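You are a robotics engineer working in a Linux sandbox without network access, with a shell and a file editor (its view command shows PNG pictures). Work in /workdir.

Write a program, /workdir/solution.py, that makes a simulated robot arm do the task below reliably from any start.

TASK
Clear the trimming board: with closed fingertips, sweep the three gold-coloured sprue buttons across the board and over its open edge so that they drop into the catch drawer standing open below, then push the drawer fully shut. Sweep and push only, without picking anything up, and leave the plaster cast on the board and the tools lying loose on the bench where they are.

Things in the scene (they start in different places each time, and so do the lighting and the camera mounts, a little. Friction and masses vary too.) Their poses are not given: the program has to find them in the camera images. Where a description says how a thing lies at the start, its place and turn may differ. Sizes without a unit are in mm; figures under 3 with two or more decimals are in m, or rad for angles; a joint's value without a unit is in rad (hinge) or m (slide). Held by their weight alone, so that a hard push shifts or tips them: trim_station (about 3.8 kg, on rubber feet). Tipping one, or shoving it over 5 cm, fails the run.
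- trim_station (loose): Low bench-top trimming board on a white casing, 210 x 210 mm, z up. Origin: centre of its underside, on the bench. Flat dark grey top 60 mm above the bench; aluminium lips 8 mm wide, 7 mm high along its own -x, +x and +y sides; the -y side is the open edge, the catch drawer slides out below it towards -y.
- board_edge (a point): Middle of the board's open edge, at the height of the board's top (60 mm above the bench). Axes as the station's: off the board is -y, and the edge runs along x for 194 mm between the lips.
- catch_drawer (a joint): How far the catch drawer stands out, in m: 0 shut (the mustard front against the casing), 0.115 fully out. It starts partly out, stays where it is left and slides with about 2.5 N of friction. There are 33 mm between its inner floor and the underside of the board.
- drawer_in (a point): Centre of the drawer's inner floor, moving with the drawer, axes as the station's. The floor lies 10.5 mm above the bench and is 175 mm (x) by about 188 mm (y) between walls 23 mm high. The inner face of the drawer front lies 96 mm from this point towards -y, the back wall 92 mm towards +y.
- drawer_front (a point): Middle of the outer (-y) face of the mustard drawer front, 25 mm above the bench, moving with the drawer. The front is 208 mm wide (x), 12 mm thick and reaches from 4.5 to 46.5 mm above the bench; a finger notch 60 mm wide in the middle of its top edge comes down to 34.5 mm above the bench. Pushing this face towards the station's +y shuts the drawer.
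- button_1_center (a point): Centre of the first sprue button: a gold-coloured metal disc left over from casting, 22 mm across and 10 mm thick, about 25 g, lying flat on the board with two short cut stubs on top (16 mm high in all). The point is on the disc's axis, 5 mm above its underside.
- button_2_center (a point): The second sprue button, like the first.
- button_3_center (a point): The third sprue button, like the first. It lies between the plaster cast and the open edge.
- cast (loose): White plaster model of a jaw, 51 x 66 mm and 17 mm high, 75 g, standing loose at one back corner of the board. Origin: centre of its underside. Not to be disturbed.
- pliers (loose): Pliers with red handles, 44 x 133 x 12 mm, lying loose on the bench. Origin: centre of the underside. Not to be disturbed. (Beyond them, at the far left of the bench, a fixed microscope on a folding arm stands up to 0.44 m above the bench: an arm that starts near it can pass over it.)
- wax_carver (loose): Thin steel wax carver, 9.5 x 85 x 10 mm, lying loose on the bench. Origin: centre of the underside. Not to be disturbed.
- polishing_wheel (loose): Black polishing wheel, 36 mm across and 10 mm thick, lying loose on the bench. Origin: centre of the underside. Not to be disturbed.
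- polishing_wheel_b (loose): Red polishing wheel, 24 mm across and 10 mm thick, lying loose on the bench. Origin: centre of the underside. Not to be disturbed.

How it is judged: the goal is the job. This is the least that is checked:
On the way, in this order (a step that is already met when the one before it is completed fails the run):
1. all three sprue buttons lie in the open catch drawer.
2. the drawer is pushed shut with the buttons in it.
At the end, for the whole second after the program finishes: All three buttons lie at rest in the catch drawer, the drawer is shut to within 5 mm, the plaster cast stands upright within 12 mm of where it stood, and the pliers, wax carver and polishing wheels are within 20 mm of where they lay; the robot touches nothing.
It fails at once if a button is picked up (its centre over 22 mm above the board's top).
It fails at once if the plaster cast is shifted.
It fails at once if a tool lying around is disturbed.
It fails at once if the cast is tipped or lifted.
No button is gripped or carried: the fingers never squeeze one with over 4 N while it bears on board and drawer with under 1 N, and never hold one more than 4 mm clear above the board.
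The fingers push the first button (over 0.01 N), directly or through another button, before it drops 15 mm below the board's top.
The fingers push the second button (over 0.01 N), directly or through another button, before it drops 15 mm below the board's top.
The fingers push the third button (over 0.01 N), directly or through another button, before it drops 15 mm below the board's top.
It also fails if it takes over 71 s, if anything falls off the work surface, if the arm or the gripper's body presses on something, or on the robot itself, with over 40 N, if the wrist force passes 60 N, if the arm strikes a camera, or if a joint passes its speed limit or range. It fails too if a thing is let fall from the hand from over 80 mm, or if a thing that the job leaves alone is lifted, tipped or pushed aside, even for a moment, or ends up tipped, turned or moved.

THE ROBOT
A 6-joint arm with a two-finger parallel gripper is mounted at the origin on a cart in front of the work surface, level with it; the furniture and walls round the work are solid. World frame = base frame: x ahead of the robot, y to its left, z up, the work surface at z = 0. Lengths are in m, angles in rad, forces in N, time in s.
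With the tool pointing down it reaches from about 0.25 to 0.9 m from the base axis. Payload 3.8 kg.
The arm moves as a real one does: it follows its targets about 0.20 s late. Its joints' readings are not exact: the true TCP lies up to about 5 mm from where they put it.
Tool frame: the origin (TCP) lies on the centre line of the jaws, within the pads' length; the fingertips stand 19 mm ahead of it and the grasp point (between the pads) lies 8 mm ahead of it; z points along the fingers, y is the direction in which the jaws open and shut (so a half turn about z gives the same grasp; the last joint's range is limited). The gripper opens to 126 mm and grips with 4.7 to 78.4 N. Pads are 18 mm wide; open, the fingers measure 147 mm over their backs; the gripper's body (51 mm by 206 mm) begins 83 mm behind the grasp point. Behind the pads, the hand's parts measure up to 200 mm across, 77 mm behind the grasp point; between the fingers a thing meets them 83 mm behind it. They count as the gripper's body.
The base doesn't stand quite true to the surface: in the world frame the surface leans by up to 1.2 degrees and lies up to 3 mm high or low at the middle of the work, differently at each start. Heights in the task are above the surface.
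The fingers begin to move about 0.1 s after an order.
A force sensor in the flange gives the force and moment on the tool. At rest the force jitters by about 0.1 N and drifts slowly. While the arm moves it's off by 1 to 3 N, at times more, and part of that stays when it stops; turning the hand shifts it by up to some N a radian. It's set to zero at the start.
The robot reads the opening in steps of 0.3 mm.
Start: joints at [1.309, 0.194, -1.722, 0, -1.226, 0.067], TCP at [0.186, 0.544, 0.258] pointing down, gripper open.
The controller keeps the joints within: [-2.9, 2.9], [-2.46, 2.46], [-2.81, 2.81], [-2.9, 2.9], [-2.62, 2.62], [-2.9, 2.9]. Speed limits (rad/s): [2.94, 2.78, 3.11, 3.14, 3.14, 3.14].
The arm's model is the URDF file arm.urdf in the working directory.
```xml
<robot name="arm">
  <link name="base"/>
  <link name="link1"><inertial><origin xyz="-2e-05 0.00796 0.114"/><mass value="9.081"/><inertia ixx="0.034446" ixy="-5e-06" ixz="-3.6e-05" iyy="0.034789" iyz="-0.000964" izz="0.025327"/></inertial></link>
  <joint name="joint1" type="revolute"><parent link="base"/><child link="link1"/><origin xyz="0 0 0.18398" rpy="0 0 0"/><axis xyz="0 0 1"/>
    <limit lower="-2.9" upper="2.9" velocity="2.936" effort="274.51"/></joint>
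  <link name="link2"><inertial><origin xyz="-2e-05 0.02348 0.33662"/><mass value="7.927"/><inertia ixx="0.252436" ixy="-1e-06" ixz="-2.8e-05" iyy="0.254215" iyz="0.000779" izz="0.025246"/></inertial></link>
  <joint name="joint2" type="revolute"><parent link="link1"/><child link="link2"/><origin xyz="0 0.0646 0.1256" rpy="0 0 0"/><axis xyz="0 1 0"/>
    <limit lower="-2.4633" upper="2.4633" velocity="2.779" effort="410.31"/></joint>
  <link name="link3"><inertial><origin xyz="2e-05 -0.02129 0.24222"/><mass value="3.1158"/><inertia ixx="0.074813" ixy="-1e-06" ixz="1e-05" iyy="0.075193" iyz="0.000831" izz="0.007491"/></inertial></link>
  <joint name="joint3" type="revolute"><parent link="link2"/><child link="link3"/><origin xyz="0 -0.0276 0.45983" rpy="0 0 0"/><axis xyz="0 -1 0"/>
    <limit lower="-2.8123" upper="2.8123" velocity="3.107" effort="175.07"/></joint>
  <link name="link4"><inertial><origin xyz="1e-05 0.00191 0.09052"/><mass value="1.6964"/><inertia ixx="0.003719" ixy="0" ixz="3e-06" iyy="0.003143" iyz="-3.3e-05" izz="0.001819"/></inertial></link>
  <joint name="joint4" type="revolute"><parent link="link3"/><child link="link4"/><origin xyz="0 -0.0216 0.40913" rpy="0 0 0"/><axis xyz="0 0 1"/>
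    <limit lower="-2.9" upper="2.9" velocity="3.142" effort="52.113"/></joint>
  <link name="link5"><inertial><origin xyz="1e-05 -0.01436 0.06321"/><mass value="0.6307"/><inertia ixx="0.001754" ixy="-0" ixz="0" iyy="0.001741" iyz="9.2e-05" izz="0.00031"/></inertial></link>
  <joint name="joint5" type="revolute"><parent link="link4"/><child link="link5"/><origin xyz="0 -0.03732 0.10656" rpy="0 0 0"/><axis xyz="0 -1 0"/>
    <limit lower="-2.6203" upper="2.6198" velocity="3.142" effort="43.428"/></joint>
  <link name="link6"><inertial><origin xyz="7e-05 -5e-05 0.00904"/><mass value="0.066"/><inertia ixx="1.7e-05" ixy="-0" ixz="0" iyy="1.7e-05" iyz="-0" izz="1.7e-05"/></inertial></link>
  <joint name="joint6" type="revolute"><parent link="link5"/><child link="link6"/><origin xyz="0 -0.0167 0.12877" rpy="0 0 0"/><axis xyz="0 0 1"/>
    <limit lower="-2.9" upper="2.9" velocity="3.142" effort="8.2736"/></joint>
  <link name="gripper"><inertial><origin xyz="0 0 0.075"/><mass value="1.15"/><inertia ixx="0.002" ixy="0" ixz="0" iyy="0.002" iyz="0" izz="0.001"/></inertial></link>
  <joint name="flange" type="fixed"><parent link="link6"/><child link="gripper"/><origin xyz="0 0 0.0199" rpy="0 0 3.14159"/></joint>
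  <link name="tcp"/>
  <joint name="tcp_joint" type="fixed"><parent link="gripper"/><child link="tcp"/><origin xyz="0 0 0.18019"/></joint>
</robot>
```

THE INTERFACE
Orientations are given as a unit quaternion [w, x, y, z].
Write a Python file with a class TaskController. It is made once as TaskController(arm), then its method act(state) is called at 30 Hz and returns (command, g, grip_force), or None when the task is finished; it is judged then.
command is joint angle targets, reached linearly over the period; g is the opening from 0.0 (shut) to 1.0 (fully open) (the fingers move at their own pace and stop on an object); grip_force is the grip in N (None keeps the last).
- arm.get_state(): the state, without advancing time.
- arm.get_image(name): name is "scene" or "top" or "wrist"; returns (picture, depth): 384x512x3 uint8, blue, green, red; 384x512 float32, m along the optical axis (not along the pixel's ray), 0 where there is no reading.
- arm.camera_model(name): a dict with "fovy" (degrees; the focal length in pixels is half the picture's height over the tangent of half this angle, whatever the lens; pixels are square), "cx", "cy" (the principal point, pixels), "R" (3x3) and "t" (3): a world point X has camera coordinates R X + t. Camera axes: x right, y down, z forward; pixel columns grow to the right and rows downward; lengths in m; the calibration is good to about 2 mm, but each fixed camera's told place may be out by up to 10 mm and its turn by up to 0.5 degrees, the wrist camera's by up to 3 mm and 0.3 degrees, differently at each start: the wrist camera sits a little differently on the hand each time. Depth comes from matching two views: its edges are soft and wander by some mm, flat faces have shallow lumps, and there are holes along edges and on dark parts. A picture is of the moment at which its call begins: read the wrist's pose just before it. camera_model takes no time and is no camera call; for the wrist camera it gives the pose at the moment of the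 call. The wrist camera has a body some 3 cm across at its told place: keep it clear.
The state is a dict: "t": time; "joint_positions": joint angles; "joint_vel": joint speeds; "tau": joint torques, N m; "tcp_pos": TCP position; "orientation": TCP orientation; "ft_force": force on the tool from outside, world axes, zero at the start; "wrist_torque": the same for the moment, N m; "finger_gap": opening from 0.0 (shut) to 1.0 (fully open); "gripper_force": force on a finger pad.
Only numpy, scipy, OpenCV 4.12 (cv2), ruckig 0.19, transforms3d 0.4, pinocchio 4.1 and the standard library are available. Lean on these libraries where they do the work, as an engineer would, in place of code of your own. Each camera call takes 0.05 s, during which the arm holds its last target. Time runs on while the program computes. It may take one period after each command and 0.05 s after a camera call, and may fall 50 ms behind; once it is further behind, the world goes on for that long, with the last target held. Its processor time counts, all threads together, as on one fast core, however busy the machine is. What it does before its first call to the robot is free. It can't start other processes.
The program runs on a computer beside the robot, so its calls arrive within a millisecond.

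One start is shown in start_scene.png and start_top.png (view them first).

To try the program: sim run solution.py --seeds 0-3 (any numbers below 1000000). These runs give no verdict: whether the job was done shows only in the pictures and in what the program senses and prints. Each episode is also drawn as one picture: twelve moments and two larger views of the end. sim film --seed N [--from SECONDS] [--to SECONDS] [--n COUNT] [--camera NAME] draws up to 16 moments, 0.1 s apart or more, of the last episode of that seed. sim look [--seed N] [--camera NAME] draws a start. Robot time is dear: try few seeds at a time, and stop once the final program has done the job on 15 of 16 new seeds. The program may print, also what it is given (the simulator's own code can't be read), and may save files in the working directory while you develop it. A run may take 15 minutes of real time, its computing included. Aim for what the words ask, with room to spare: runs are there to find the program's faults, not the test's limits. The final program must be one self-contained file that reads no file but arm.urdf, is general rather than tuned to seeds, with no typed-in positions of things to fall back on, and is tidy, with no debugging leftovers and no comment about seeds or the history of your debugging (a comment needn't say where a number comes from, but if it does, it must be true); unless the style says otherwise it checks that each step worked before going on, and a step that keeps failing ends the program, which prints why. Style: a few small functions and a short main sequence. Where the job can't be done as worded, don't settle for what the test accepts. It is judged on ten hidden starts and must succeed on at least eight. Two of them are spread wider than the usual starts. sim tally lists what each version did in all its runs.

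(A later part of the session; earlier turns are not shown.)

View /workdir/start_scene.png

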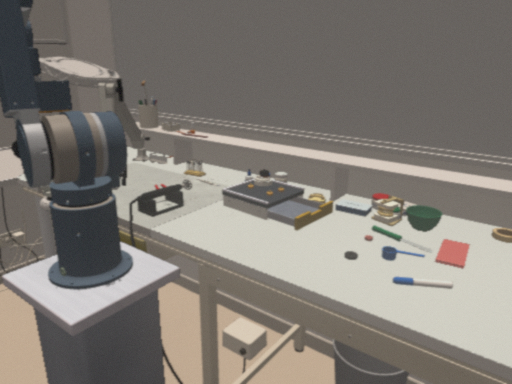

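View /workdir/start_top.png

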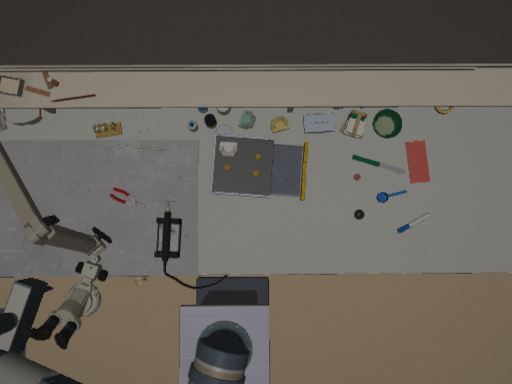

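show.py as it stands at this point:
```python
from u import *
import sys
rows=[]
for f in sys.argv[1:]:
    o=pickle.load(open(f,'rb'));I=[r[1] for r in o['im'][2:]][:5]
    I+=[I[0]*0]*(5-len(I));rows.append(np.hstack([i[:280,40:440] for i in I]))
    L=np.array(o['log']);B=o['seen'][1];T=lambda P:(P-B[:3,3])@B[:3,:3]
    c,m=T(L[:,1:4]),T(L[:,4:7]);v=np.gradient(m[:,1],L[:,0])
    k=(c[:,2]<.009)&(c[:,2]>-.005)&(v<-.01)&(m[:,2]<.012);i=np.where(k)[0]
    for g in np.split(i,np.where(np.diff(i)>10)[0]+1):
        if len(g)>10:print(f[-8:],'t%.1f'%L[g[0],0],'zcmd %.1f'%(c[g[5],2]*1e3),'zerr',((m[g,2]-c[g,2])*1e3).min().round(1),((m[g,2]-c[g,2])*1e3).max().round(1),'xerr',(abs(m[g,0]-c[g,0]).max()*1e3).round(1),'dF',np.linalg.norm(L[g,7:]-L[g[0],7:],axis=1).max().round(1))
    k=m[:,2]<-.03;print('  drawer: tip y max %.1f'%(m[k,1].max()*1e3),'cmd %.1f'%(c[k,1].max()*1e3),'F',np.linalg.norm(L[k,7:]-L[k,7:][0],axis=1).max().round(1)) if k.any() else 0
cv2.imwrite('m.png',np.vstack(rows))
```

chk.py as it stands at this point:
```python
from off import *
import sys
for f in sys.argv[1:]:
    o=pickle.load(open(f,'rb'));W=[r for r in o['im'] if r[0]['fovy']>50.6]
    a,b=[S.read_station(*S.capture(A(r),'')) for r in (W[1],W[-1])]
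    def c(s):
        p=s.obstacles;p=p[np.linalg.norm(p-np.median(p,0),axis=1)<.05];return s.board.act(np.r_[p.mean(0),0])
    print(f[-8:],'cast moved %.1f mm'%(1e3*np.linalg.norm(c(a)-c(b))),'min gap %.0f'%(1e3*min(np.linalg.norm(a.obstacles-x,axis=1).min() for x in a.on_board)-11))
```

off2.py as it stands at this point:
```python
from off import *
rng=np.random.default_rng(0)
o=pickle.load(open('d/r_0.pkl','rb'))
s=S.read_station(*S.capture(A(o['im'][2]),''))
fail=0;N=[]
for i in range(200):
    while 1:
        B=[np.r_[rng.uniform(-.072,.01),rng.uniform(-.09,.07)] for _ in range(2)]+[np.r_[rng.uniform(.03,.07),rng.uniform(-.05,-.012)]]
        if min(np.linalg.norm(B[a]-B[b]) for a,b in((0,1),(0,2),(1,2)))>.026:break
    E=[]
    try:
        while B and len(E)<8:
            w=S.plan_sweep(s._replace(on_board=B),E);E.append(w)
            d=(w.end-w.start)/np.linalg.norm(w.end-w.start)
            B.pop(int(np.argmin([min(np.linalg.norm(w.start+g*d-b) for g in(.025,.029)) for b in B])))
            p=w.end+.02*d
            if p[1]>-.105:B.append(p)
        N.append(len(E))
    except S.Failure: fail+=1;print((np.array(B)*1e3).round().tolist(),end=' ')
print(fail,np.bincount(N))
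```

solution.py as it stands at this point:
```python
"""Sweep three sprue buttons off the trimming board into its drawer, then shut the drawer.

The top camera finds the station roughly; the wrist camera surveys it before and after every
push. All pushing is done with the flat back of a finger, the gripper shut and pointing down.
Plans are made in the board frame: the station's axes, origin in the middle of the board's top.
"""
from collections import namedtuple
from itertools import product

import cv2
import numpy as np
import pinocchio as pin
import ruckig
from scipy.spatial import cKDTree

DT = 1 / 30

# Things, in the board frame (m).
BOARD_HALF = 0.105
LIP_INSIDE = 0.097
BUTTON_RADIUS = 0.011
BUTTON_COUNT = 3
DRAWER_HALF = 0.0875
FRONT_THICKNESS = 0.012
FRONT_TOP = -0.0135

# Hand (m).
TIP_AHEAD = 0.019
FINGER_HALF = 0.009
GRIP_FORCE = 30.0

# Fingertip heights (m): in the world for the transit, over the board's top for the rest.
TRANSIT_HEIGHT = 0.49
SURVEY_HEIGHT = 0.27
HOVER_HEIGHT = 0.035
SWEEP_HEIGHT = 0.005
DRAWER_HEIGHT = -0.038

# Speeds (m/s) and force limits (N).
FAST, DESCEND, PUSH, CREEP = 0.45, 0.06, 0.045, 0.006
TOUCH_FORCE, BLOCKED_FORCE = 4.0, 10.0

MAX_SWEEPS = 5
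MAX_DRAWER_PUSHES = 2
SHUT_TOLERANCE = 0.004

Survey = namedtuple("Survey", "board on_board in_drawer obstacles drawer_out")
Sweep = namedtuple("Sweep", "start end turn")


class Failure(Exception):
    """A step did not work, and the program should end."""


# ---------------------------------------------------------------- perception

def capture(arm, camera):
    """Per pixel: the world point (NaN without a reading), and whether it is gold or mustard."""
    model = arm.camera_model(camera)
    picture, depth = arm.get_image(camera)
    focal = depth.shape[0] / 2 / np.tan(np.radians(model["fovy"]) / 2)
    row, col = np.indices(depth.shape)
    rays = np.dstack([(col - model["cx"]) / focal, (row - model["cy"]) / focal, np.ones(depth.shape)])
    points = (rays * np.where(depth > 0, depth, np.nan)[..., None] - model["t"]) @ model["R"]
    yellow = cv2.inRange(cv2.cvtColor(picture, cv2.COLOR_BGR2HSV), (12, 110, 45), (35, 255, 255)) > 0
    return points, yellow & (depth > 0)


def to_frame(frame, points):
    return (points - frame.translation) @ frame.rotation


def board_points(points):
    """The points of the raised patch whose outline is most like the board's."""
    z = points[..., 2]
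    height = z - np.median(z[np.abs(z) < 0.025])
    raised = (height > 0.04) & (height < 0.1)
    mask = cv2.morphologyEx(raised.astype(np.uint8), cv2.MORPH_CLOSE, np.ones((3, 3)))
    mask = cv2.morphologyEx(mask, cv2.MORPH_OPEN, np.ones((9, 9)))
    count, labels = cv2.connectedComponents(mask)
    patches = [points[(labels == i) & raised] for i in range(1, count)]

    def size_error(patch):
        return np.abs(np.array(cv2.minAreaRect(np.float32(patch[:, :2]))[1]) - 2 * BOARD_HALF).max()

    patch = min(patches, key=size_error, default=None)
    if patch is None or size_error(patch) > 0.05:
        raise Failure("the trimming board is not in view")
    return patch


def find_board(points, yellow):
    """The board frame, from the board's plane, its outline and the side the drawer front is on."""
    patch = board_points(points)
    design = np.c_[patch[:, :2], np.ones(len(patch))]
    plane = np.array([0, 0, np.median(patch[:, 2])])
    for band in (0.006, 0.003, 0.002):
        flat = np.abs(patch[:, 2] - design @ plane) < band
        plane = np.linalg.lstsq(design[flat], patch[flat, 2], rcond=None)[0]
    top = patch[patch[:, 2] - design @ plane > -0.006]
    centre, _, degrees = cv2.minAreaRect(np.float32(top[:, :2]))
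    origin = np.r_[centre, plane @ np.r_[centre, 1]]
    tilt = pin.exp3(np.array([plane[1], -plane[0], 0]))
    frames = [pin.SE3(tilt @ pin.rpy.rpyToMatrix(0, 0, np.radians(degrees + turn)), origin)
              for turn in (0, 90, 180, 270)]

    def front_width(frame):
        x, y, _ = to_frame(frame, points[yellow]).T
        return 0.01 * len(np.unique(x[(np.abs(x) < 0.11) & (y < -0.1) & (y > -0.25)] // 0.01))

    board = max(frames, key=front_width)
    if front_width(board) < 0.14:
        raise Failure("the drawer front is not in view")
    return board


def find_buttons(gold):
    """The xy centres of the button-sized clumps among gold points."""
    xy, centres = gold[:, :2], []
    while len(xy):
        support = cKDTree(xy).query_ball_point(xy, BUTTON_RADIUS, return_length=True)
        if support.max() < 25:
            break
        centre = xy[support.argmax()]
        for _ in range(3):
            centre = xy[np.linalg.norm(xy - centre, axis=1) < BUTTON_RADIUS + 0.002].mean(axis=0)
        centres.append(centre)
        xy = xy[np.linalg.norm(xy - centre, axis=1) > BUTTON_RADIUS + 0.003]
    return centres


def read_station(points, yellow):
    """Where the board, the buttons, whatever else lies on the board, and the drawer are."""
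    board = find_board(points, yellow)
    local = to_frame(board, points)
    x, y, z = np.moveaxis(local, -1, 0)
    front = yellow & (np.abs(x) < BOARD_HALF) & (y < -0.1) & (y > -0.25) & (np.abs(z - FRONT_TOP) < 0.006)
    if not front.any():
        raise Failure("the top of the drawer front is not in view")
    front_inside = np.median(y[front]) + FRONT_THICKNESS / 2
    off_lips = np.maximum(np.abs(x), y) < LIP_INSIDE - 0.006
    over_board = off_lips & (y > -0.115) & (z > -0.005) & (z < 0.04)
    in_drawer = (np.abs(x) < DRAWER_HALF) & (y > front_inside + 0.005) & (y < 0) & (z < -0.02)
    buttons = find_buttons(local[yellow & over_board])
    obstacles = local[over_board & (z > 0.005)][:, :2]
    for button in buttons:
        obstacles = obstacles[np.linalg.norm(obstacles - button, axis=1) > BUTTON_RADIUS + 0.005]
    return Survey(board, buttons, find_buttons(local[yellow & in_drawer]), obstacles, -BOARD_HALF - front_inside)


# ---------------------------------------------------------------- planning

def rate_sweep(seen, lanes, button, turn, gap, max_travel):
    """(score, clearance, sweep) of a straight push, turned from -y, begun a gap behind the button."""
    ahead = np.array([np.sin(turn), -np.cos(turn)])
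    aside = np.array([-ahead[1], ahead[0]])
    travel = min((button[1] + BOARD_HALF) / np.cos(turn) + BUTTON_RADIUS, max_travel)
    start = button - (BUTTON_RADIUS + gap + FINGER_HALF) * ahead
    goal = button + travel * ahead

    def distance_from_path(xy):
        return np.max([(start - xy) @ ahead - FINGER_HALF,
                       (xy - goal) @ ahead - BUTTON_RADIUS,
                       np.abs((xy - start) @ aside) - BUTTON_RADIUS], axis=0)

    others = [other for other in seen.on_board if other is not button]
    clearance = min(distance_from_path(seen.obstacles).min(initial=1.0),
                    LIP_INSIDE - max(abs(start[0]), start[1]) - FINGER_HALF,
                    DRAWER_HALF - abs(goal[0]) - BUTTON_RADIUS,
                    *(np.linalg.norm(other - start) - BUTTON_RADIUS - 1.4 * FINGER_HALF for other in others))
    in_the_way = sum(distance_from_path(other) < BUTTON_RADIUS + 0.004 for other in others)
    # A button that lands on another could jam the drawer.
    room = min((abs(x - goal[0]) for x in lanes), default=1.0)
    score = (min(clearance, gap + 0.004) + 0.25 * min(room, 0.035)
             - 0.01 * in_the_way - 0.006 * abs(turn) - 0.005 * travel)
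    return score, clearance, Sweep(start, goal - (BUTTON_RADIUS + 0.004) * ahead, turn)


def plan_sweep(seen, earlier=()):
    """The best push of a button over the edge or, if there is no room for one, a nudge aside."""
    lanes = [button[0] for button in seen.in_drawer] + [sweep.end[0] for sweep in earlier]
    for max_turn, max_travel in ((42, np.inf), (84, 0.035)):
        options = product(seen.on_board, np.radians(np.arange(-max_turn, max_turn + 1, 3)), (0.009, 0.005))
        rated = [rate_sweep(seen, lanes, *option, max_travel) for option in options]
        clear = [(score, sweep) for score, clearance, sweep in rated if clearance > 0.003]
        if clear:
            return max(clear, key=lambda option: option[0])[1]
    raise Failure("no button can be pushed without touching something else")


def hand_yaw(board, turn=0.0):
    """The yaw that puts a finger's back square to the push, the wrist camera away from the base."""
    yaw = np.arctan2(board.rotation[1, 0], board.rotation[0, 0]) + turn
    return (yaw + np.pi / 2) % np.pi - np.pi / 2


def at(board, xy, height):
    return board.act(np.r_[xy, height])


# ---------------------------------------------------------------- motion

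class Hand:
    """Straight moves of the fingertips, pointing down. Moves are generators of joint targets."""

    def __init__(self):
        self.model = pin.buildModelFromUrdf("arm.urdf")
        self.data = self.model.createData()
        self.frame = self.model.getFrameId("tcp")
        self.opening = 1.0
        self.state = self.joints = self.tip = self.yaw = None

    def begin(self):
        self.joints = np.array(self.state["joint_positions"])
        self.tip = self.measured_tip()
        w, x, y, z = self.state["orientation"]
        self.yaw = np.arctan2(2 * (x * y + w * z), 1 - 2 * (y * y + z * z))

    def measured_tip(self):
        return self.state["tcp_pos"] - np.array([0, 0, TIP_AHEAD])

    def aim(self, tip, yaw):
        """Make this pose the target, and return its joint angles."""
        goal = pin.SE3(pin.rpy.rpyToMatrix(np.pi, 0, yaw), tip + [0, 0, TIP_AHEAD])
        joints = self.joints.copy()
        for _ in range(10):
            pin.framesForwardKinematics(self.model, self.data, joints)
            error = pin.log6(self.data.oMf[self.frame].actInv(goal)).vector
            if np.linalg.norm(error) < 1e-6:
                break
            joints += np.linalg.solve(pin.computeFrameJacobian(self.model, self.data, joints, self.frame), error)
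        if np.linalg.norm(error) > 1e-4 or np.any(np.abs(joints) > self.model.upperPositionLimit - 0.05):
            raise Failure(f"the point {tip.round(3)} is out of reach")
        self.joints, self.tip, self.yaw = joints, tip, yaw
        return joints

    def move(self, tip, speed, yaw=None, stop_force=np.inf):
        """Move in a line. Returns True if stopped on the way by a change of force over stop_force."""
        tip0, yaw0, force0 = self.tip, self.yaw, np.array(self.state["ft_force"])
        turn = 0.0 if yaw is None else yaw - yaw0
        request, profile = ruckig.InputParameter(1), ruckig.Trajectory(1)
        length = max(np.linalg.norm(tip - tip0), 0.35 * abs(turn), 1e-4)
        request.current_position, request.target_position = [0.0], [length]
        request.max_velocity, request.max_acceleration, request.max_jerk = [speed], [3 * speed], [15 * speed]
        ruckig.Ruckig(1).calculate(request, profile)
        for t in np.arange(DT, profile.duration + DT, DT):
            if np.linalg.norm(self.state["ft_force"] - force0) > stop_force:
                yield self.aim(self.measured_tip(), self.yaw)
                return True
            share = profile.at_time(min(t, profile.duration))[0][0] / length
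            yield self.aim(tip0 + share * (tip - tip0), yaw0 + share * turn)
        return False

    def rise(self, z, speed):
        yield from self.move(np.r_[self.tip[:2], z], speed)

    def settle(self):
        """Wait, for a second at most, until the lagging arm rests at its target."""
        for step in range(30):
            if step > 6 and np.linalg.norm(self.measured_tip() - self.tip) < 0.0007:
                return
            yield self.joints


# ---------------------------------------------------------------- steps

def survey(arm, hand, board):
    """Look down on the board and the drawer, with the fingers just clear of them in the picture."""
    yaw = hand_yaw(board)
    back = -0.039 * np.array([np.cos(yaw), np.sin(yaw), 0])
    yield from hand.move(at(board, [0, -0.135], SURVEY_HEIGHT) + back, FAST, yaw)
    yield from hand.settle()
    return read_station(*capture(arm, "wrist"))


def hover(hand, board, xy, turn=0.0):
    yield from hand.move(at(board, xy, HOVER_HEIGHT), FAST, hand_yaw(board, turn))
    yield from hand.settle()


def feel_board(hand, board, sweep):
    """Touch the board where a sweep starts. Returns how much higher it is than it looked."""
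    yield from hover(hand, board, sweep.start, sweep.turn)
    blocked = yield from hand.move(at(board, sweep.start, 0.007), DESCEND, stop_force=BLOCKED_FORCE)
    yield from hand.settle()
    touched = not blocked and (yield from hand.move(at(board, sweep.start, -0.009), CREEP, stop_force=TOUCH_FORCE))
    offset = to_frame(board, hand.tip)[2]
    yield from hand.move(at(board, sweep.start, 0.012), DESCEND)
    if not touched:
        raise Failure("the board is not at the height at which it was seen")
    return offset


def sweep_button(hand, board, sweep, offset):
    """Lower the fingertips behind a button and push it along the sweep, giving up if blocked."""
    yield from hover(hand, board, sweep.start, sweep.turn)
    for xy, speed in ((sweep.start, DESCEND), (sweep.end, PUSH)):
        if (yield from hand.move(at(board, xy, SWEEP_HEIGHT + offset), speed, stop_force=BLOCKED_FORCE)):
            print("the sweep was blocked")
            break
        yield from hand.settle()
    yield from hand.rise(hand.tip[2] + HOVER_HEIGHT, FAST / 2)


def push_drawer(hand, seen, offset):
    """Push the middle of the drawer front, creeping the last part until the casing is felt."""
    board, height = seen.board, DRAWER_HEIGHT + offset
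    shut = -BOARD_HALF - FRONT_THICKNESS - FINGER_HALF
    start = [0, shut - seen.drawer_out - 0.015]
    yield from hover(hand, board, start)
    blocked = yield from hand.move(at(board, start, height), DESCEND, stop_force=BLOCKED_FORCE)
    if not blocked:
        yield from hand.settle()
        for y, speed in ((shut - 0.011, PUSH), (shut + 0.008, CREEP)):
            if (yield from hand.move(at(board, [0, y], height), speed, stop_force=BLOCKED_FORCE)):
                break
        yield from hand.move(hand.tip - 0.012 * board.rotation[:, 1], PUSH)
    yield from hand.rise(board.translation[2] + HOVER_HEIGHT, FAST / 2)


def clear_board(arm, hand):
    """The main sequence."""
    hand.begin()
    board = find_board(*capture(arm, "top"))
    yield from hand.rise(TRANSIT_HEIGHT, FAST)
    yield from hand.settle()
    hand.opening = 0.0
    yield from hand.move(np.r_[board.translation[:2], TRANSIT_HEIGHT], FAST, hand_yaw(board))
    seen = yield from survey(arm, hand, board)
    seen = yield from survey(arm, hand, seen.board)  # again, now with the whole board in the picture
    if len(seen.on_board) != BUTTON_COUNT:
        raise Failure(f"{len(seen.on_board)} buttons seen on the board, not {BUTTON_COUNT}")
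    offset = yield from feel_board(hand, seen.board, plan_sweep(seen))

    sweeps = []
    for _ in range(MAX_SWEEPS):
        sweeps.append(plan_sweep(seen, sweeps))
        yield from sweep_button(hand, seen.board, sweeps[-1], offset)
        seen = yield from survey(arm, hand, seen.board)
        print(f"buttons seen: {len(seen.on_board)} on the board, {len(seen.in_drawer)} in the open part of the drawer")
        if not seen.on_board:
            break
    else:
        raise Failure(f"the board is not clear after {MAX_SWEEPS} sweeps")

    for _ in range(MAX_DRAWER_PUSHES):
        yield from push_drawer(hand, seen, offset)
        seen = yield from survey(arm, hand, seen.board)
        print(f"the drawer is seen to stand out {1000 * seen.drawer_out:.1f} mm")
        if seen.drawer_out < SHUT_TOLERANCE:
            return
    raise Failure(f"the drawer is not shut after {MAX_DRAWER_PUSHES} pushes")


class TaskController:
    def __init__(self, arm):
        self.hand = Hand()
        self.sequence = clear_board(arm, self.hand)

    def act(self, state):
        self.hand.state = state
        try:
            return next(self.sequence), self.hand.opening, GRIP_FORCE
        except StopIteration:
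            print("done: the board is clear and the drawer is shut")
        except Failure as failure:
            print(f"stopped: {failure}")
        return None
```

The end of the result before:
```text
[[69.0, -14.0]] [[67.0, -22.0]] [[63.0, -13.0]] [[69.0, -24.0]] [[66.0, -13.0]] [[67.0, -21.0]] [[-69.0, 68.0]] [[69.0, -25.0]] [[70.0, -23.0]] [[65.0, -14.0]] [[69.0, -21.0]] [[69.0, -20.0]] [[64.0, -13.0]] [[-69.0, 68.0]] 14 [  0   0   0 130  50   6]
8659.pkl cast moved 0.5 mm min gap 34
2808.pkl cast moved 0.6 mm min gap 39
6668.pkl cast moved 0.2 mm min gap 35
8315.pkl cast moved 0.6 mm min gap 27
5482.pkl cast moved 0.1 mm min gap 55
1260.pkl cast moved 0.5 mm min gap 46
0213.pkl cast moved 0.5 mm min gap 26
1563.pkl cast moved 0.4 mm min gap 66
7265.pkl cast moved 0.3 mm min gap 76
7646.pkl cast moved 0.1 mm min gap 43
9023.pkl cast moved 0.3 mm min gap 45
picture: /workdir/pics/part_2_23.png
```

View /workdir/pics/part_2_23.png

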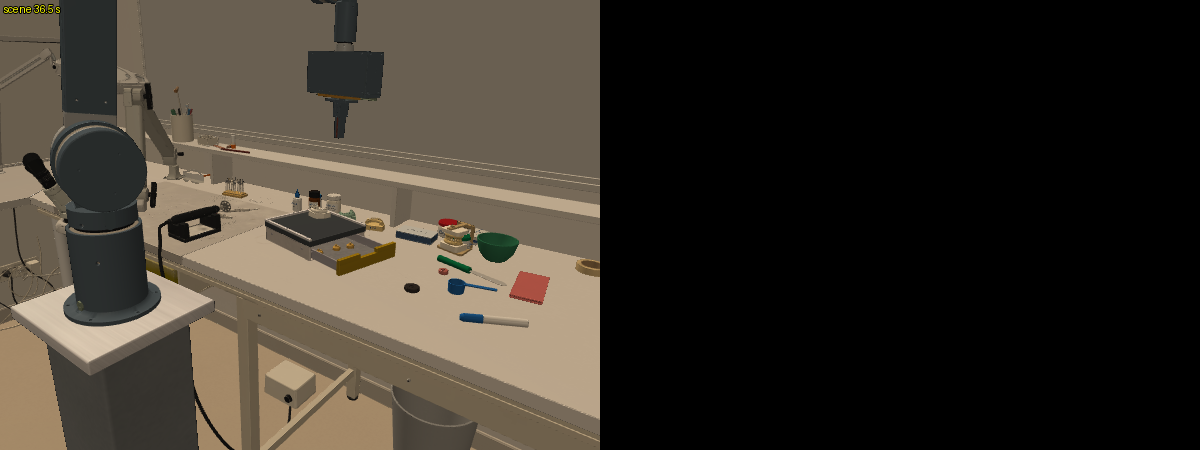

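```bash
cd /workdir; mv d/r_1* old/; cat solution.py dbg_tail.py > dbg.py; cat >> dbg.py <<'E'
_ps2=plan_sweep
def plan_sweep(s,*a): return _ps2(s._replace(obstacles=np.vstack([s.obstacles,s.obstacles-[0,.02]])),*a)
E
sim run dbg.py --seeds 21; python3 show.py d/r_1*; python3 chk.py d/r_1*
```

```text
seed 21: ran (57.75 s, 0.05 s of it while the program computed)
  peaks (forces smoothed over 0.04 s; joint_speed as a share of its limit): {'wrist_N': 15.04, 'joint_speed': 0.32}
  printed:
     t5.4 [ 0.6448 -0.0715  0.0627] -14.6 [[48.0, -26.0], [-19.0, 30.0], [-6.0, -70.0]] [] 103.4
     t6.2 [ 0.6444 -0.0712  0.0626] -14.4 [[48.0, -26.0], [-6.0, -70.0], [-18.0, 30.0]] [] 104.0
      plan [ -6. -41.] [  -6. -101.] 0
      plan [ -6. -41.] [  -6. -101.] 0
     t18.6 [ 0.6443 -0.0717  0.0626] -14.5 [[48.0, -26.0], [-18.0, 30.0]] [[3.0, -157.0]] 103.6
    buttons seen: 2 on the board, 1 in the open part of the drawer
      plan [-14.  59.] [ -39. -101.] -9
     t28.4 [ 0.6441 -0.0721  0.0626] -14.5 [[48.0, -26.0]] [[3.0, -156.0], [-51.0, -112.0]] 102.7
    buttons seen: 1 on the board, 2 in the open part of the drawer
      plan [30. -8.] [ 62. -40.] 45
     t36.0 [ 0.6439 -0.072   0.0626] -14.6 [[76.0, -56.0]] [[4.0, -157.0], [-50.0, -113.0]] 103.2
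    buttons seen: 1 on the board, 2 in the open part of the drawer
      plan [ 80. -31.] [  69. -101.] -9
     t43.9 [ 0.6437 -0.0714  0.0626] -14.5 [] [[64.0, -116.0], [4.0, -157.0], [-50.0, -113.0]] 103.4
    buttons seen: 0 on the board, 3 in the open part of the drawer
     t56.4 [ 0.644  -0.0722  0.0626] -14.6 [] [] 1.6
    the drawer is seen to stand out 1.6 mm
    done: the board is clear and the drawer is shut
    d/r_1799221596674100111.pkl
seed 21 drawn, picture: /workdir/pics/film_18_21.png
1 run
0111.pkl t14.3 zcmd 3.7 zerr -2.4 0.1 xerr 0.8 dF 1.9
0111.pkl t22.3 zcmd 3.8 zerr -4.3 0.0 xerr 1.6 dF 1.4
0111.pkl t32.2 zcmd 3.7 zerr -2.7 -0.1 xerr 9.4 dF 1.5
0111.pkl t39.6 zcmd 3.7 zerr -4.5 0.0 xerr 1.6 dF 1.3
  drawer: tip y max -127.8 cmd -126.0 F 15.4
0111.pkl cast moved 0.3 mm min gap 35
```

```bash
cd /workdir; python3 - <<'E'
s=open('solution.py').read()
a='''    lanes = [button[0] for button in seen.in_drawer] + [sweep.end[0] for sweep in earlier]
    for max_turn, max_travel in ((42, np.inf), (84, 0.035)):
'''
b='''    landed = [button[0] for button in seen.in_drawer] + [sweep.end[0] for sweep in earlier]
    for max_turn, max_travel, lanes in ((42, np.inf, landed), (84, 0.035, [])):
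'''
assert a in s;s=s.replace(a,b);open('solution.py','w').write(s)
E
python3 off2.py; sed -n 120,400p solution.py; sim run solution.py --seeds 100-107
```

```text
[[69.0, -14.0]] [[67.0, -22.0]] [[63.0, -13.0]] [[69.0, -24.0]] [[66.0, -13.0]] [[67.0, -21.0]] [[-69.0, 68.0]] [[69.0, -25.0]] [[70.0, -23.0]] [[65.0, -14.0]] [[69.0, -21.0]] [[69.0, -20.0]] [[64.0, -13.0]] [[-69.0, 68.0]] 14 [  0   0   0 130  50   6]
    while len(xy):
        support = cKDTree(xy).query_ball_point(xy, BUTTON_RADIUS, return_length=True)
        if support.max() < 25:
            break
        centre = xy[support.argmax()]
        for _ in range(3):
            centre = xy[np.linalg.norm(xy - centre, axis=1) < BUTTON_RADIUS + 0.002].mean(axis=0)
        centres.append(centre)
        xy = xy[np.linalg.norm(xy - centre, axis=1) > BUTTON_RADIUS + 0.003]
    return centres


def read_station(points, yellow):
    """Where the board, the buttons, whatever else lies on the board, and the drawer are."""
    board = find_board(points, yellow)
    local = to_frame(board, points)
    x, y, z = np.moveaxis(local, -1, 0)
    front = yellow & (np.abs(x) < BOARD_HALF) & (y < -0.1) & (y > -0.25) & (np.abs(z - FRONT_TOP) < 0.006)
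    if not front.any():
        raise Failure("the top of the drawer front is not in view")
    front_inside = np.median(y[front]) + FRONT_THICKNESS / 2
    off_lips = np.maximum(np.abs(x), y) < LIP_INSIDE - 0.006
    over_board = off_lips & (y > -0.115) & (z > -0.005) & (z < 0.04)
    in_drawer = (np.abs(x) < DRAWER_HALF) & (y > front_inside + 0.005) & (y < 0) & (z < -0.02)
    buttons = find_buttons(local[yellow & over_board])
    obstacles = local[over_board & (z > 0.005)][:, :2]
    for button in buttons:
        obstacles = obstacles[np.linalg.norm(obstacles - button, axis=1) > BUTTON_RADIUS + 0.005]
    return Survey(board, buttons, find_buttons(local[yellow & in_drawer]), obstacles, -BOARD_HALF - front_inside)


# ---------------------------------------------------------------- planning

def rate_sweep(seen, lanes, button, turn, gap, max_travel):
    """(score, clearance, sweep) of a straight push, turned from -y, begun a gap behind the button."""
    ahead = np.array([np.sin(turn), -np.cos(turn)])
    aside = np.array([-ahead[1], ahead[0]])
    travel = min((button[1] + BOARD_HALF) / np.cos(turn) + BUTTON_RADIUS, max_travel)
    start = button - (BUTTON_RADIUS + gap + FINGER_HALF) * ahead
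    goal = button + travel * ahead

    def distance_from_path(xy):
        return np.max([(start - xy) @ ahead - FINGER_HALF,
                       (xy - goal) @ ahead - BUTTON_RADIUS,
                       np.abs((xy - start) @ aside) - BUTTON_RADIUS], axis=0)

    others = [other for other in seen.on_board if other is not button]
    clearance = min(distance_from_path(seen.obstacles).min(initial=1.0),
                    LIP_INSIDE - max(abs(start[0]), start[1]) - FINGER_HALF,
                    DRAWER_HALF - abs(goal[0]) - BUTTON_RADIUS,
                    *(np.linalg.norm(other - start) - BUTTON_RADIUS - 1.4 * FINGER_HALF for other in others))
    in_the_way = sum(distance_from_path(other) < BUTTON_RADIUS + 0.004 for other in others)
    # A button that lands on another could jam the drawer.
    room = min((abs(x - goal[0]) for x in lanes), default=1.0)
    score = (min(clearance, gap + 0.004) + 0.25 * min(room, 0.035)
             - 0.01 * in_the_way - 0.006 * abs(turn) - 0.005 * travel)
    return score, clearance, Sweep(start, goal - (BUTTON_RADIUS + 0.004) * ahead, turn)


def plan_sweep(seen, earlier=()):
    """The best push of a button over the edge or, if there is no room for one, a nudge aside."""
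    landed = [button[0] for button in seen.in_drawer] + [sweep.end[0] for sweep in earlier]
    for max_turn, max_travel, lanes in ((42, np.inf, landed), (84, 0.035, [])):
        options = product(seen.on_board, np.radians(np.arange(-max_turn, max_turn + 1, 3)), (0.009, 0.005))
        rated = [rate_sweep(seen, lanes, *option, max_travel) for option in options]
        clear = [(score, sweep) for score, clearance, sweep in rated if clearance > 0.003]
        if clear:
            return max(clear, key=lambda option: option[0])[1]
    raise Failure("no button can be pushed without touching something else")


def hand_yaw(board, turn=0.0):
    """The yaw that puts a finger's back square to the push, the wrist camera away from the base."""
    yaw = np.arctan2(board.rotation[1, 0], board.rotation[0, 0]) + turn
    return (yaw + np.pi / 2) % np.pi - np.pi / 2


def at(board, xy, height):
    return board.act(np.r_[xy, height])


# ---------------------------------------------------------------- motion

class Hand:
    """Straight moves of the fingertips, pointing down. Moves are generators of joint targets."""

    def __init__(self):
        self.model = pin.buildModelFromUrdf("arm.urdf")
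        self.data = self.model.createData()
        self.frame = self.model.getFrameId("tcp")
        self.opening = 1.0
        self.state = self.joints = self.tip = self.yaw = None

    def begin(self):
        self.joints = np.array(self.state["joint_positions"])
        self.tip = self.measured_tip()
        w, x, y, z = self.state["orientation"]
        self.yaw = np.arctan2(2 * (x * y + w * z), 1 - 2 * (y * y + z * z))

    def measured_tip(self):
        return self.state["tcp_pos"] - np.array([0, 0, TIP_AHEAD])

    def aim(self, tip, yaw):
        """Make this pose the target, and return its joint angles."""
        goal = pin.SE3(pin.rpy.rpyToMatrix(np.pi, 0, yaw), tip + [0, 0, TIP_AHEAD])
        joints = self.joints.copy()
        for _ in range(10):
            pin.framesForwardKinematics(self.model, self.data, joints)
            error = pin.log6(self.data.oMf[self.frame].actInv(goal)).vector
            if np.linalg.norm(error) < 1e-6:
                break
            joints += np.linalg.solve(pin.computeFrameJacobian(self.model, self.data, joints, self.frame), error)
        if np.linalg.norm(error) > 1e-4 or np.any(np.abs(joints) > self.model.upperPositionLimit - 0.05):
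            raise Failure(f"the point {tip.round(3)} is out of reach")
        self.joints, self.tip, self.yaw = joints, tip, yaw
        return joints

    def move(self, tip, speed, yaw=None, stop_force=np.inf):
        """Move in a line. Returns True if stopped on the way by a change of force over stop_force."""
        tip0, yaw0, force0 = self.tip, self.yaw, np.array(self.state["ft_force"])
        turn = 0.0 if yaw is None else yaw - yaw0
        request, profile = ruckig.InputParameter(1), ruckig.Trajectory(1)
        length = max(np.linalg.norm(tip - tip0), 0.35 * abs(turn), 1e-4)
        request.current_position, request.target_position = [0.0], [length]
        request.max_velocity, request.max_acceleration, request.max_jerk = [speed], [3 * speed], [15 * speed]
        ruckig.Ruckig(1).calculate(request, profile)
        for t in np.arange(DT, profile.duration + DT, DT):
            if np.linalg.norm(self.state["ft_force"] - force0) > stop_force:
                yield self.aim(self.measured_tip(), self.yaw)
                return True
            share = profile.at_time(min(t, profile.duration))[0][0] / length
            yield self.aim(tip0 + share * (tip - tip0), yaw0 + share * turn)
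        return False

    def rise(self, z, speed):
        yield from self.move(np.r_[self.tip[:2], z], speed)

    def settle(self):
        """Wait, for a second at most, until the lagging arm rests at its target."""
        for step in range(30):
            if step > 6 and np.linalg.norm(self.measured_tip() - self.tip) < 0.0007:
                return
            yield self.joints


# ---------------------------------------------------------------- steps

def survey(arm, hand, board):
    """Look down on the board and the drawer, with the fingers just clear of them in the picture."""
    yaw = hand_yaw(board)
    back = -0.039 * np.array([np.cos(yaw), np.sin(yaw), 0])
    yield from hand.move(at(board, [0, -0.135], SURVEY_HEIGHT) + back, FAST, yaw)
    yield from hand.settle()
    return read_station(*capture(arm, "wrist"))


def hover(hand, board, xy, turn=0.0):
    yield from hand.move(at(board, xy, HOVER_HEIGHT), FAST, hand_yaw(board, turn))
    yield from hand.settle()


def feel_board(hand, board, sweep):
    """Touch the board where a sweep starts. Returns how much higher it is than it looked."""
    yield from hover(hand, board, sweep.start, sweep.turn)
    blocked = yield from hand.move(at(board, sweep.start, 0.007), DESCEND, stop_force=BLOCKED_FORCE)
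    yield from hand.settle()
    touched = not blocked and (yield from hand.move(at(board, sweep.start, -0.009), CREEP, stop_force=TOUCH_FORCE))
    offset = to_frame(board, hand.tip)[2]
    yield from hand.move(at(board, sweep.start, 0.012), DESCEND)
    if not touched:
        raise Failure("the board is not at the height at which it was seen")
    return offset


def sweep_button(hand, board, sweep, offset):
    """Lower the fingertips behind a button and push it along the sweep, giving up if blocked."""
    yield from hover(hand, board, sweep.start, sweep.turn)
    for xy, speed in ((sweep.start, DESCEND), (sweep.end, PUSH)):
        if (yield from hand.move(at(board, xy, SWEEP_HEIGHT + offset), speed, stop_force=BLOCKED_FORCE)):
            print("the sweep was blocked")
            break
        yield from hand.settle()
    yield from hand.rise(hand.tip[2] + HOVER_HEIGHT, FAST / 2)


def push_drawer(hand, seen, offset):
    """Push the middle of the drawer front, creeping the last part until the casing is felt."""
    board, height = seen.board, DRAWER_HEIGHT + offset
    shut = -BOARD_HALF - FRONT_THICKNESS - FINGER_HALF
    start = [0, shut - seen.drawer_out - 0.015]
    yield from hover(hand, board, start)
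    blocked = yield from hand.move(at(board, start, height), DESCEND, stop_force=BLOCKED_FORCE)
    if not blocked:
        yield from hand.settle()
        for y, speed in ((shut - 0.011, PUSH), (shut + 0.008, CREEP)):
            if (yield from hand.move(at(board, [0, y], height), speed, stop_force=BLOCKED_FORCE)):
                break
        yield from hand.move(hand.tip - 0.012 * board.rotation[:, 1], PUSH)
    yield from hand.rise(board.translation[2] + HOVER_HEIGHT, FAST / 2)


def clear_board(arm, hand):
    """The main sequence."""
    hand.begin()
    board = find_board(*capture(arm, "top"))
    yield from hand.rise(TRANSIT_HEIGHT, FAST)
    yield from hand.settle()
    hand.opening = 0.0
    yield from hand.move(np.r_[board.translation[:2], TRANSIT_HEIGHT], FAST, hand_yaw(board))
    seen = yield from survey(arm, hand, board)
    seen = yield from survey(arm, hand, seen.board)  # again, now with the whole board in the picture
    if len(seen.on_board) != BUTTON_COUNT:
        raise Failure(f"{len(seen.on_board)} buttons seen on the board, not {BUTTON_COUNT}")
    offset = yield from feel_board(hand, seen.board, plan_sweep(seen))

    sweeps = []
    for _ in range(MAX_SWEEPS):
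        sweeps.append(plan_sweep(seen, sweeps))
        yield from sweep_button(hand, seen.board, sweeps[-1], offset)
        seen = yield from survey(arm, hand, seen.board)
        print(f"buttons seen: {len(seen.on_board)} on the board, {len(seen.in_drawer)} in the open part of the drawer")
        if not seen.on_board:
            break
    else:
        raise Failure(f"the board is not clear after {MAX_SWEEPS} sweeps")

    for _ in range(MAX_DRAWER_PUSHES):
        yield from push_drawer(hand, seen, offset)
        seen = yield from survey(arm, hand, seen.board)
        print(f"the drawer is seen to stand out {1000 * seen.drawer_out:.1f} mm")
        if seen.drawer_out < SHUT_TOLERANCE:
            return
    raise Failure(f"the drawer is not shut after {MAX_DRAWER_PUSHES} pushes")


class TaskController:
    def __init__(self, arm):
        self.hand = Hand()
        self.sequence = clear_board(arm, self.hand)

    def act(self, state):
        self.hand.state = state
        try:
            return next(self.sequence), self.hand.opening, GRIP_FORCE
        except StopIteration:
            print("done: the board is clear and the drawer is shut")
        except Failure as failure:
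            print(f"stopped: {failure}")
        return None
seed 100: ran (51.55 s)
  peaks (forces smoothed over 0.04 s; joint_speed as a share of its limit): {'wrist_N': 13.3, 'joint_speed': 0.34}
  printed:
    buttons seen: 2 on the board, 1 in the open part of the drawer
    buttons seen: 1 on the board, 2 in the open part of the drawer
    buttons seen: 0 on the board, 3 in the open part of the drawer
    the drawer is seen to stand out 0.8 mm
    done: the board is clear and the drawer is shut
seed 101: ran (51.22 s)
  peaks (forces smoothed over 0.04 s; joint_speed as a share of its limit): {'wrist_N': 13.95, 'joint_speed': 0.4}
  printed:
    buttons seen: 2 on the board, 1 in the open part of the drawer
    buttons seen: 1 on the board, 2 in the open part of the drawer
    buttons seen: 0 on the board, 3 in the open part of the drawer
    the drawer is seen to stand out 1.7 mm
    done: the board is clear and the drawer is shut
seed 102: ran (47.85 s)
  peaks (forces smoothed over 0.04 s; joint_speed as a share of its limit): {'wrist_N': 13.56, 'joint_speed': 0.39}
  printed:
    buttons seen: 2 on the board, 1 in the open part of the drawer
    buttons seen: 1 on the board, 2 in the open part of the drawer
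    buttons seen: 0 on the board, 3 in the open part of the drawer
    the drawer is seen to stand out 1.6 mm
    done: the board is clear and the drawer is shut
seed 103: ran (51.45 s)
  peaks (forces smoothed over 0.04 s; joint_speed as a share of its limit): {'wrist_N': 14.8, 'joint_speed': 0.39}
  printed:
    buttons seen: 2 on the board, 1 in the open part of the drawer
    buttons seen: 1 on the board, 2 in the open part of the drawer
    buttons seen: 0 on the board, 3 in the open part of the drawer
    the drawer is seen to stand out 2.2 mm
    done: the board is clear and the drawer is shut
seed 104: ran (52.98 s)
  peaks (forces smoothed over 0.04 s; joint_speed as a share of its limit): {'wrist_N': 14.48, 'joint_speed': 0.35}
  printed:
    buttons seen: 2 on the board, 1 in the open part of the drawer
    buttons seen: 1 on the board, 2 in the open part of the drawer
    buttons seen: 0 on the board, 3 in the open part of the drawer
    the drawer is seen to stand out 1.3 mm
    done: the board is clear and the drawer is shut
seed 105: ran (51.18 s)
  peaks (forces smoothed over 0.04 s; joint_speed as a share of its limit): {'wrist_N': 14.53, 'joint_speed': 0.36}
  printed:
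    buttons seen: 2 on the board, 1 in the open part of the drawer
    buttons seen: 1 on the board, 2 in the open part of the drawer
    buttons seen: 0 on the board, 3 in the open part of the drawer
    the drawer is seen to stand out 0.2 mm
    done: the board is clear and the drawer is shut
seed 106: ran (52.45 s)
  peaks (forces smoothed over 0.04 s; joint_speed as a share of its limit): {'wrist_N': 13.28, 'joint_speed': 0.36}
  printed:
    buttons seen: 2 on the board, 1 in the open part of the drawer
    buttons seen: 1 on the board, 2 in the open part of the drawer
    buttons seen: 0 on the board, 3 in the open part of the drawer
    the drawer is seen to stand out 2.8 mm
    done: the board is clear and the drawer is shut
seed 107: ran (49.45 s)
  peaks (forces smoothed over 0.04 s; joint_speed as a share of its limit): {'wrist_N': 14.97, 'joint_speed': 0.35}
  printed:
    buttons seen: 2 on the board, 1 in the open part of the drawer
    buttons seen: 1 on the board, 2 in the open part of the drawer
    buttons seen: 0 on the board, 3 in the open part of the drawer
    the drawer is seen to stand out 1.9 mm
    done: the board is clear and the drawer is shut
seed 100 drawn, picture: /workdir/pics/film_26_100.png
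seed 101 drawn, picture: /workdir/pics/film_26_101.png
seed 102 drawn, picture: /workdir/pics/film_26_102.png
seed 103 drawn, picture: /workdir/pics/film_26_103.png
seed 104 drawn, picture: /workdir/pics/film_26_104.png
seed 105 drawn, picture: /workdir/pics/film_26_105.png
seed 106 drawn, picture: /workdir/pics/film_26_106.png
seed 107 drawn, picture: /workdir/pics/film_26_107.png
8 run
```

```bash
cd /workdir; python3 -c "
import cv2,numpy as np
C=[cv2.imread(f'pics/film_26_{i}.png')[675:975,:480] for i in range(100,108)]
cv2.imwrite('m.png',np.vstack([np.hstack(C[i:i+4]) for i in (0,4)]))"
```

View /workdir/m.png

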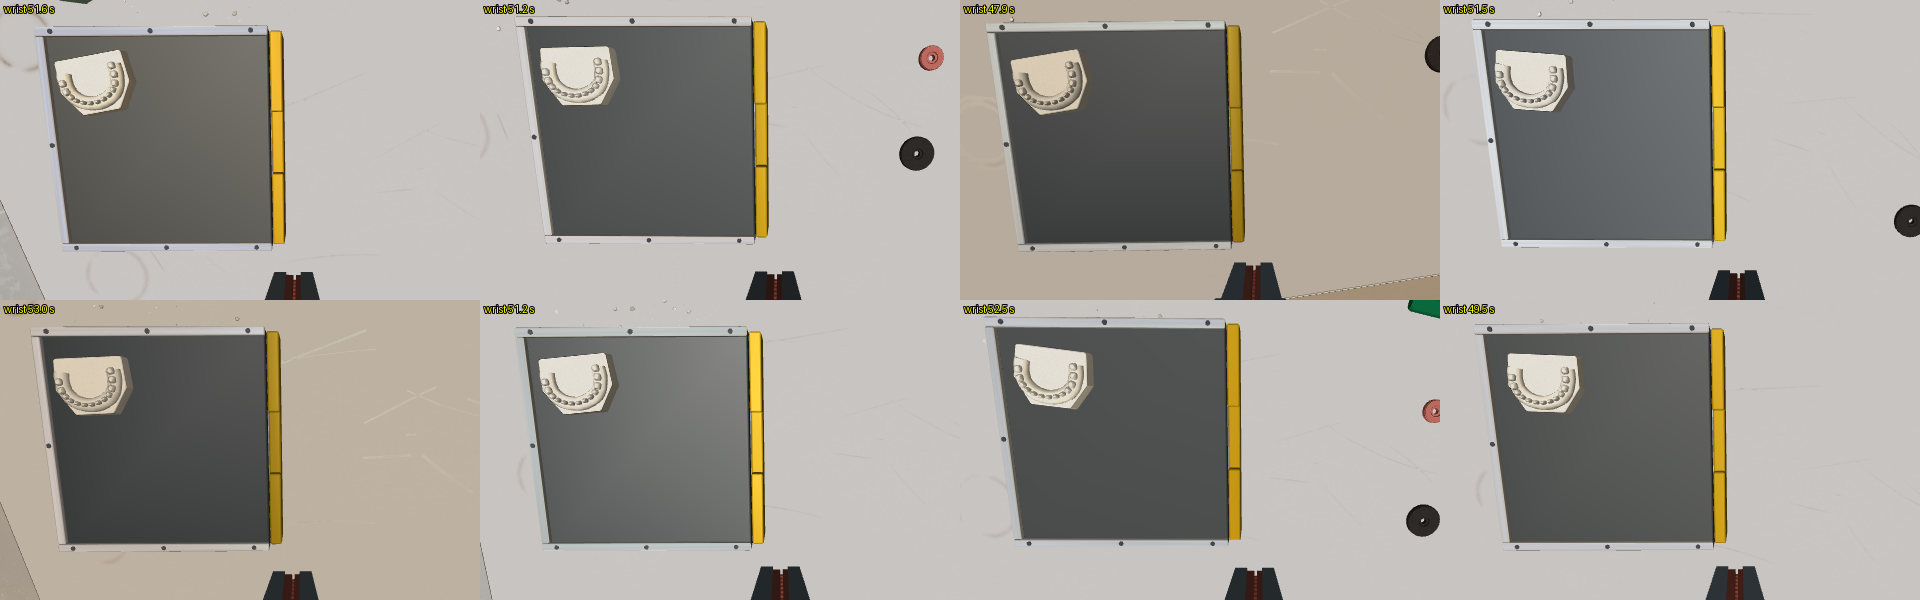

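```bash
cd /workdir; sim run solution.py --seeds 108-115 | grep -v drawn; sim tally; python3 -c "
import cv2,numpy as np,glob
C=[cv2.imread(glob.glob(f'pics/film_*_{i}.png')[0])[675:975,:480] for i in range(108,116)]
cv2.imwrite('m.png',np.vstack([np.hstack(C[i:i+4]) for i in (0,4)]))"
```

View /workdir/m.png

```text
seed 108: ran (50.05 s)
  peaks (forces smoothed over 0.04 s; joint_speed as a share of its limit): {'wrist_N': 15.61, 'joint_speed': 0.35}
  printed:
    buttons seen: 2 on the board, 1 in the open part of the drawer
    buttons seen: 1 on the board, 2 in the open part of the drawer
    buttons seen: 0 on the board, 3 in the open part of the drawer
    the drawer is seen to stand out 2.0 mm
    done: the board is clear and the drawer is shut
seed 109: ran (53.22 s)
  peaks (forces smoothed over 0.04 s; joint_speed as a share of its limit): {'wrist_N': 13.03, 'joint_speed': 0.4}
  printed:
    buttons seen: 2 on the board, 1 in the open part of the drawer
    buttons seen: 1 on the board, 2 in the open part of the drawer
    buttons seen: 0 on the board, 3 in the open part of the drawer
    the drawer is seen to stand out 0.8 mm
    done: the board is clear and the drawer is shut
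seed 110: ran (50.15 s)
  peaks (forces smoothed over 0.04 s; joint_speed as a share of its limit): {'wrist_N': 13.4, 'joint_speed': 0.39}
  printed:
    buttons seen: 2 on the board, 1 in the open part of the drawer
    buttons seen: 1 on the board, 2 in the open part of the drawer
    buttons seen: 0 on the board, 3 in the open part of the drawer
    the drawer is seen to stand out 1.8 mm
    done: the board is clear and the drawer is shut
seed 111: ran (48.95 s)
  peaks (forces smoothed over 0.04 s; joint_speed as a share of its limit): {'wrist_N': 14.49, 'joint_speed': 0.36}
  printed:
    buttons seen: 2 on the board, 1 in the open part of the drawer
    buttons seen: 1 on the board, 2 in the open part of the drawer
    buttons seen: 0 on the board, 3 in the open part of the drawer
    the drawer is seen to stand out 1.5 mm
    done: the board is clear and the drawer is shut
seed 112: ran (50.65 s)
  peaks (forces smoothed over 0.04 s; joint_speed as a share of its limit): {'wrist_N': 14.09, 'joint_speed': 0.33}
  printed:
    buttons seen: 2 on the board, 1 in the open part of the drawer
    buttons seen: 1 on the board, 2 in the open part of the drawer
    buttons seen: 0 on the board, 3 in the open part of the drawer
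    the drawer is seen to stand out 1.7 mm
    done: the board is clear and the drawer is shut
seed 113: ran (50.42 s)
  peaks (forces smoothed over 0.04 s; joint_speed as a share of its limit): {'wrist_N': 14.32, 'joint_speed': 0.34}
  printed:
    buttons seen: 2 on the board, 1 in the open part of the drawer
    buttons seen: 1 on the board, 2 in the open part of the drawer
    buttons seen: 0 on the board, 3 in the open part of the drawer
    the drawer is seen to stand out 0.8 mm
    done: the board is clear and the drawer is shut
seed 114: ran (49.68 s)
  peaks (forces smoothed over 0.04 s; joint_speed as a share of its limit): {'wrist_N': 13.92, 'joint_speed': 0.37}
  printed:
    buttons seen: 2 on the board, 1 in the open part of the drawer
    buttons seen: 1 on the board, 2 in the open part of the drawer
    buttons seen: 0 on the board, 3 in the open part of the drawer
    the drawer is seen to stand out 1.0 mm
    done: the board is clear and the drawer is shut
seed 115: ran (50.48 s)
  peaks (forces smoothed over 0.04 s; joint_speed as a share of its limit): {'wrist_N': 13.77, 'joint_speed': 0.36}
  printed:
    buttons seen: 2 on the board, 1 in the open part of the drawer
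    buttons seen: 1 on the board, 2 in the open part of the drawer
    buttons seen: 0 on the board, 3 in the open part of the drawer
    the drawer is seen to stand out 1.5 mm
    done: the board is clear and the drawer is shut
8 run
version 1, probe.py: 4 runs, on seeds 0-3; peak wrist force 0 N, highest fall 0 mm, largest shift of a thing to be left alone 0 mm
version 2, probe2.py: 1 runs, on seeds 2; peak wrist force 0 N, highest fall 0 mm, largest shift of a thing to be left alone 0 mm
version 3, probe2.py: 1 runs, on seeds 2; peak wrist force 25 N, highest fall 0 mm, largest shift of a thing to be left alone 0 mm
version 4, dbg.py: 2 runs, on seeds 2,4; peak wrist force 14 N, highest fall 25 mm, largest shift of a thing to be left alone 0 mm
version 5, dbg.py: 4 runs, on seeds 5-8; peak wrist force 16 N, highest fall 24 mm, largest shift of a thing to be left alone 0 mm
version 6, dbg.py: 5 runs, on seeds 20-23,30; peak wrist force 16 N, highest fall 25 mm, largest shift of a thing to be left alone 0 mm
version 7, dbg.py: 1 runs, on seeds 21; peak wrist force 15 N, highest fall 26 mm, largest shift of a thing to be left alone 0 mm
version 8, solution.py as it stands: 16 runs, on seeds 100-115; peak wrist force 16 N, highest fall 26 mm, largest shift of a thing to be left alone 0 mm
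```

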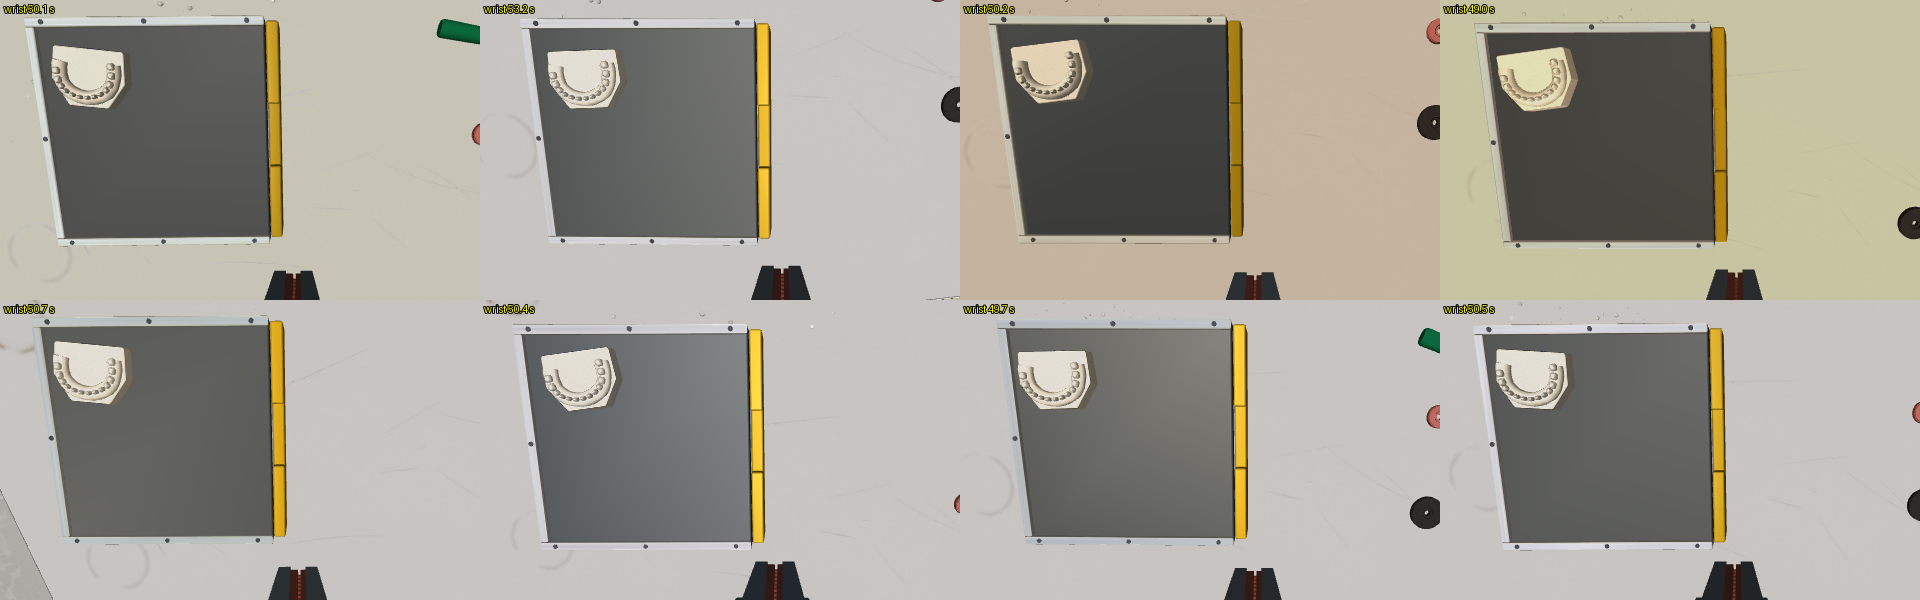

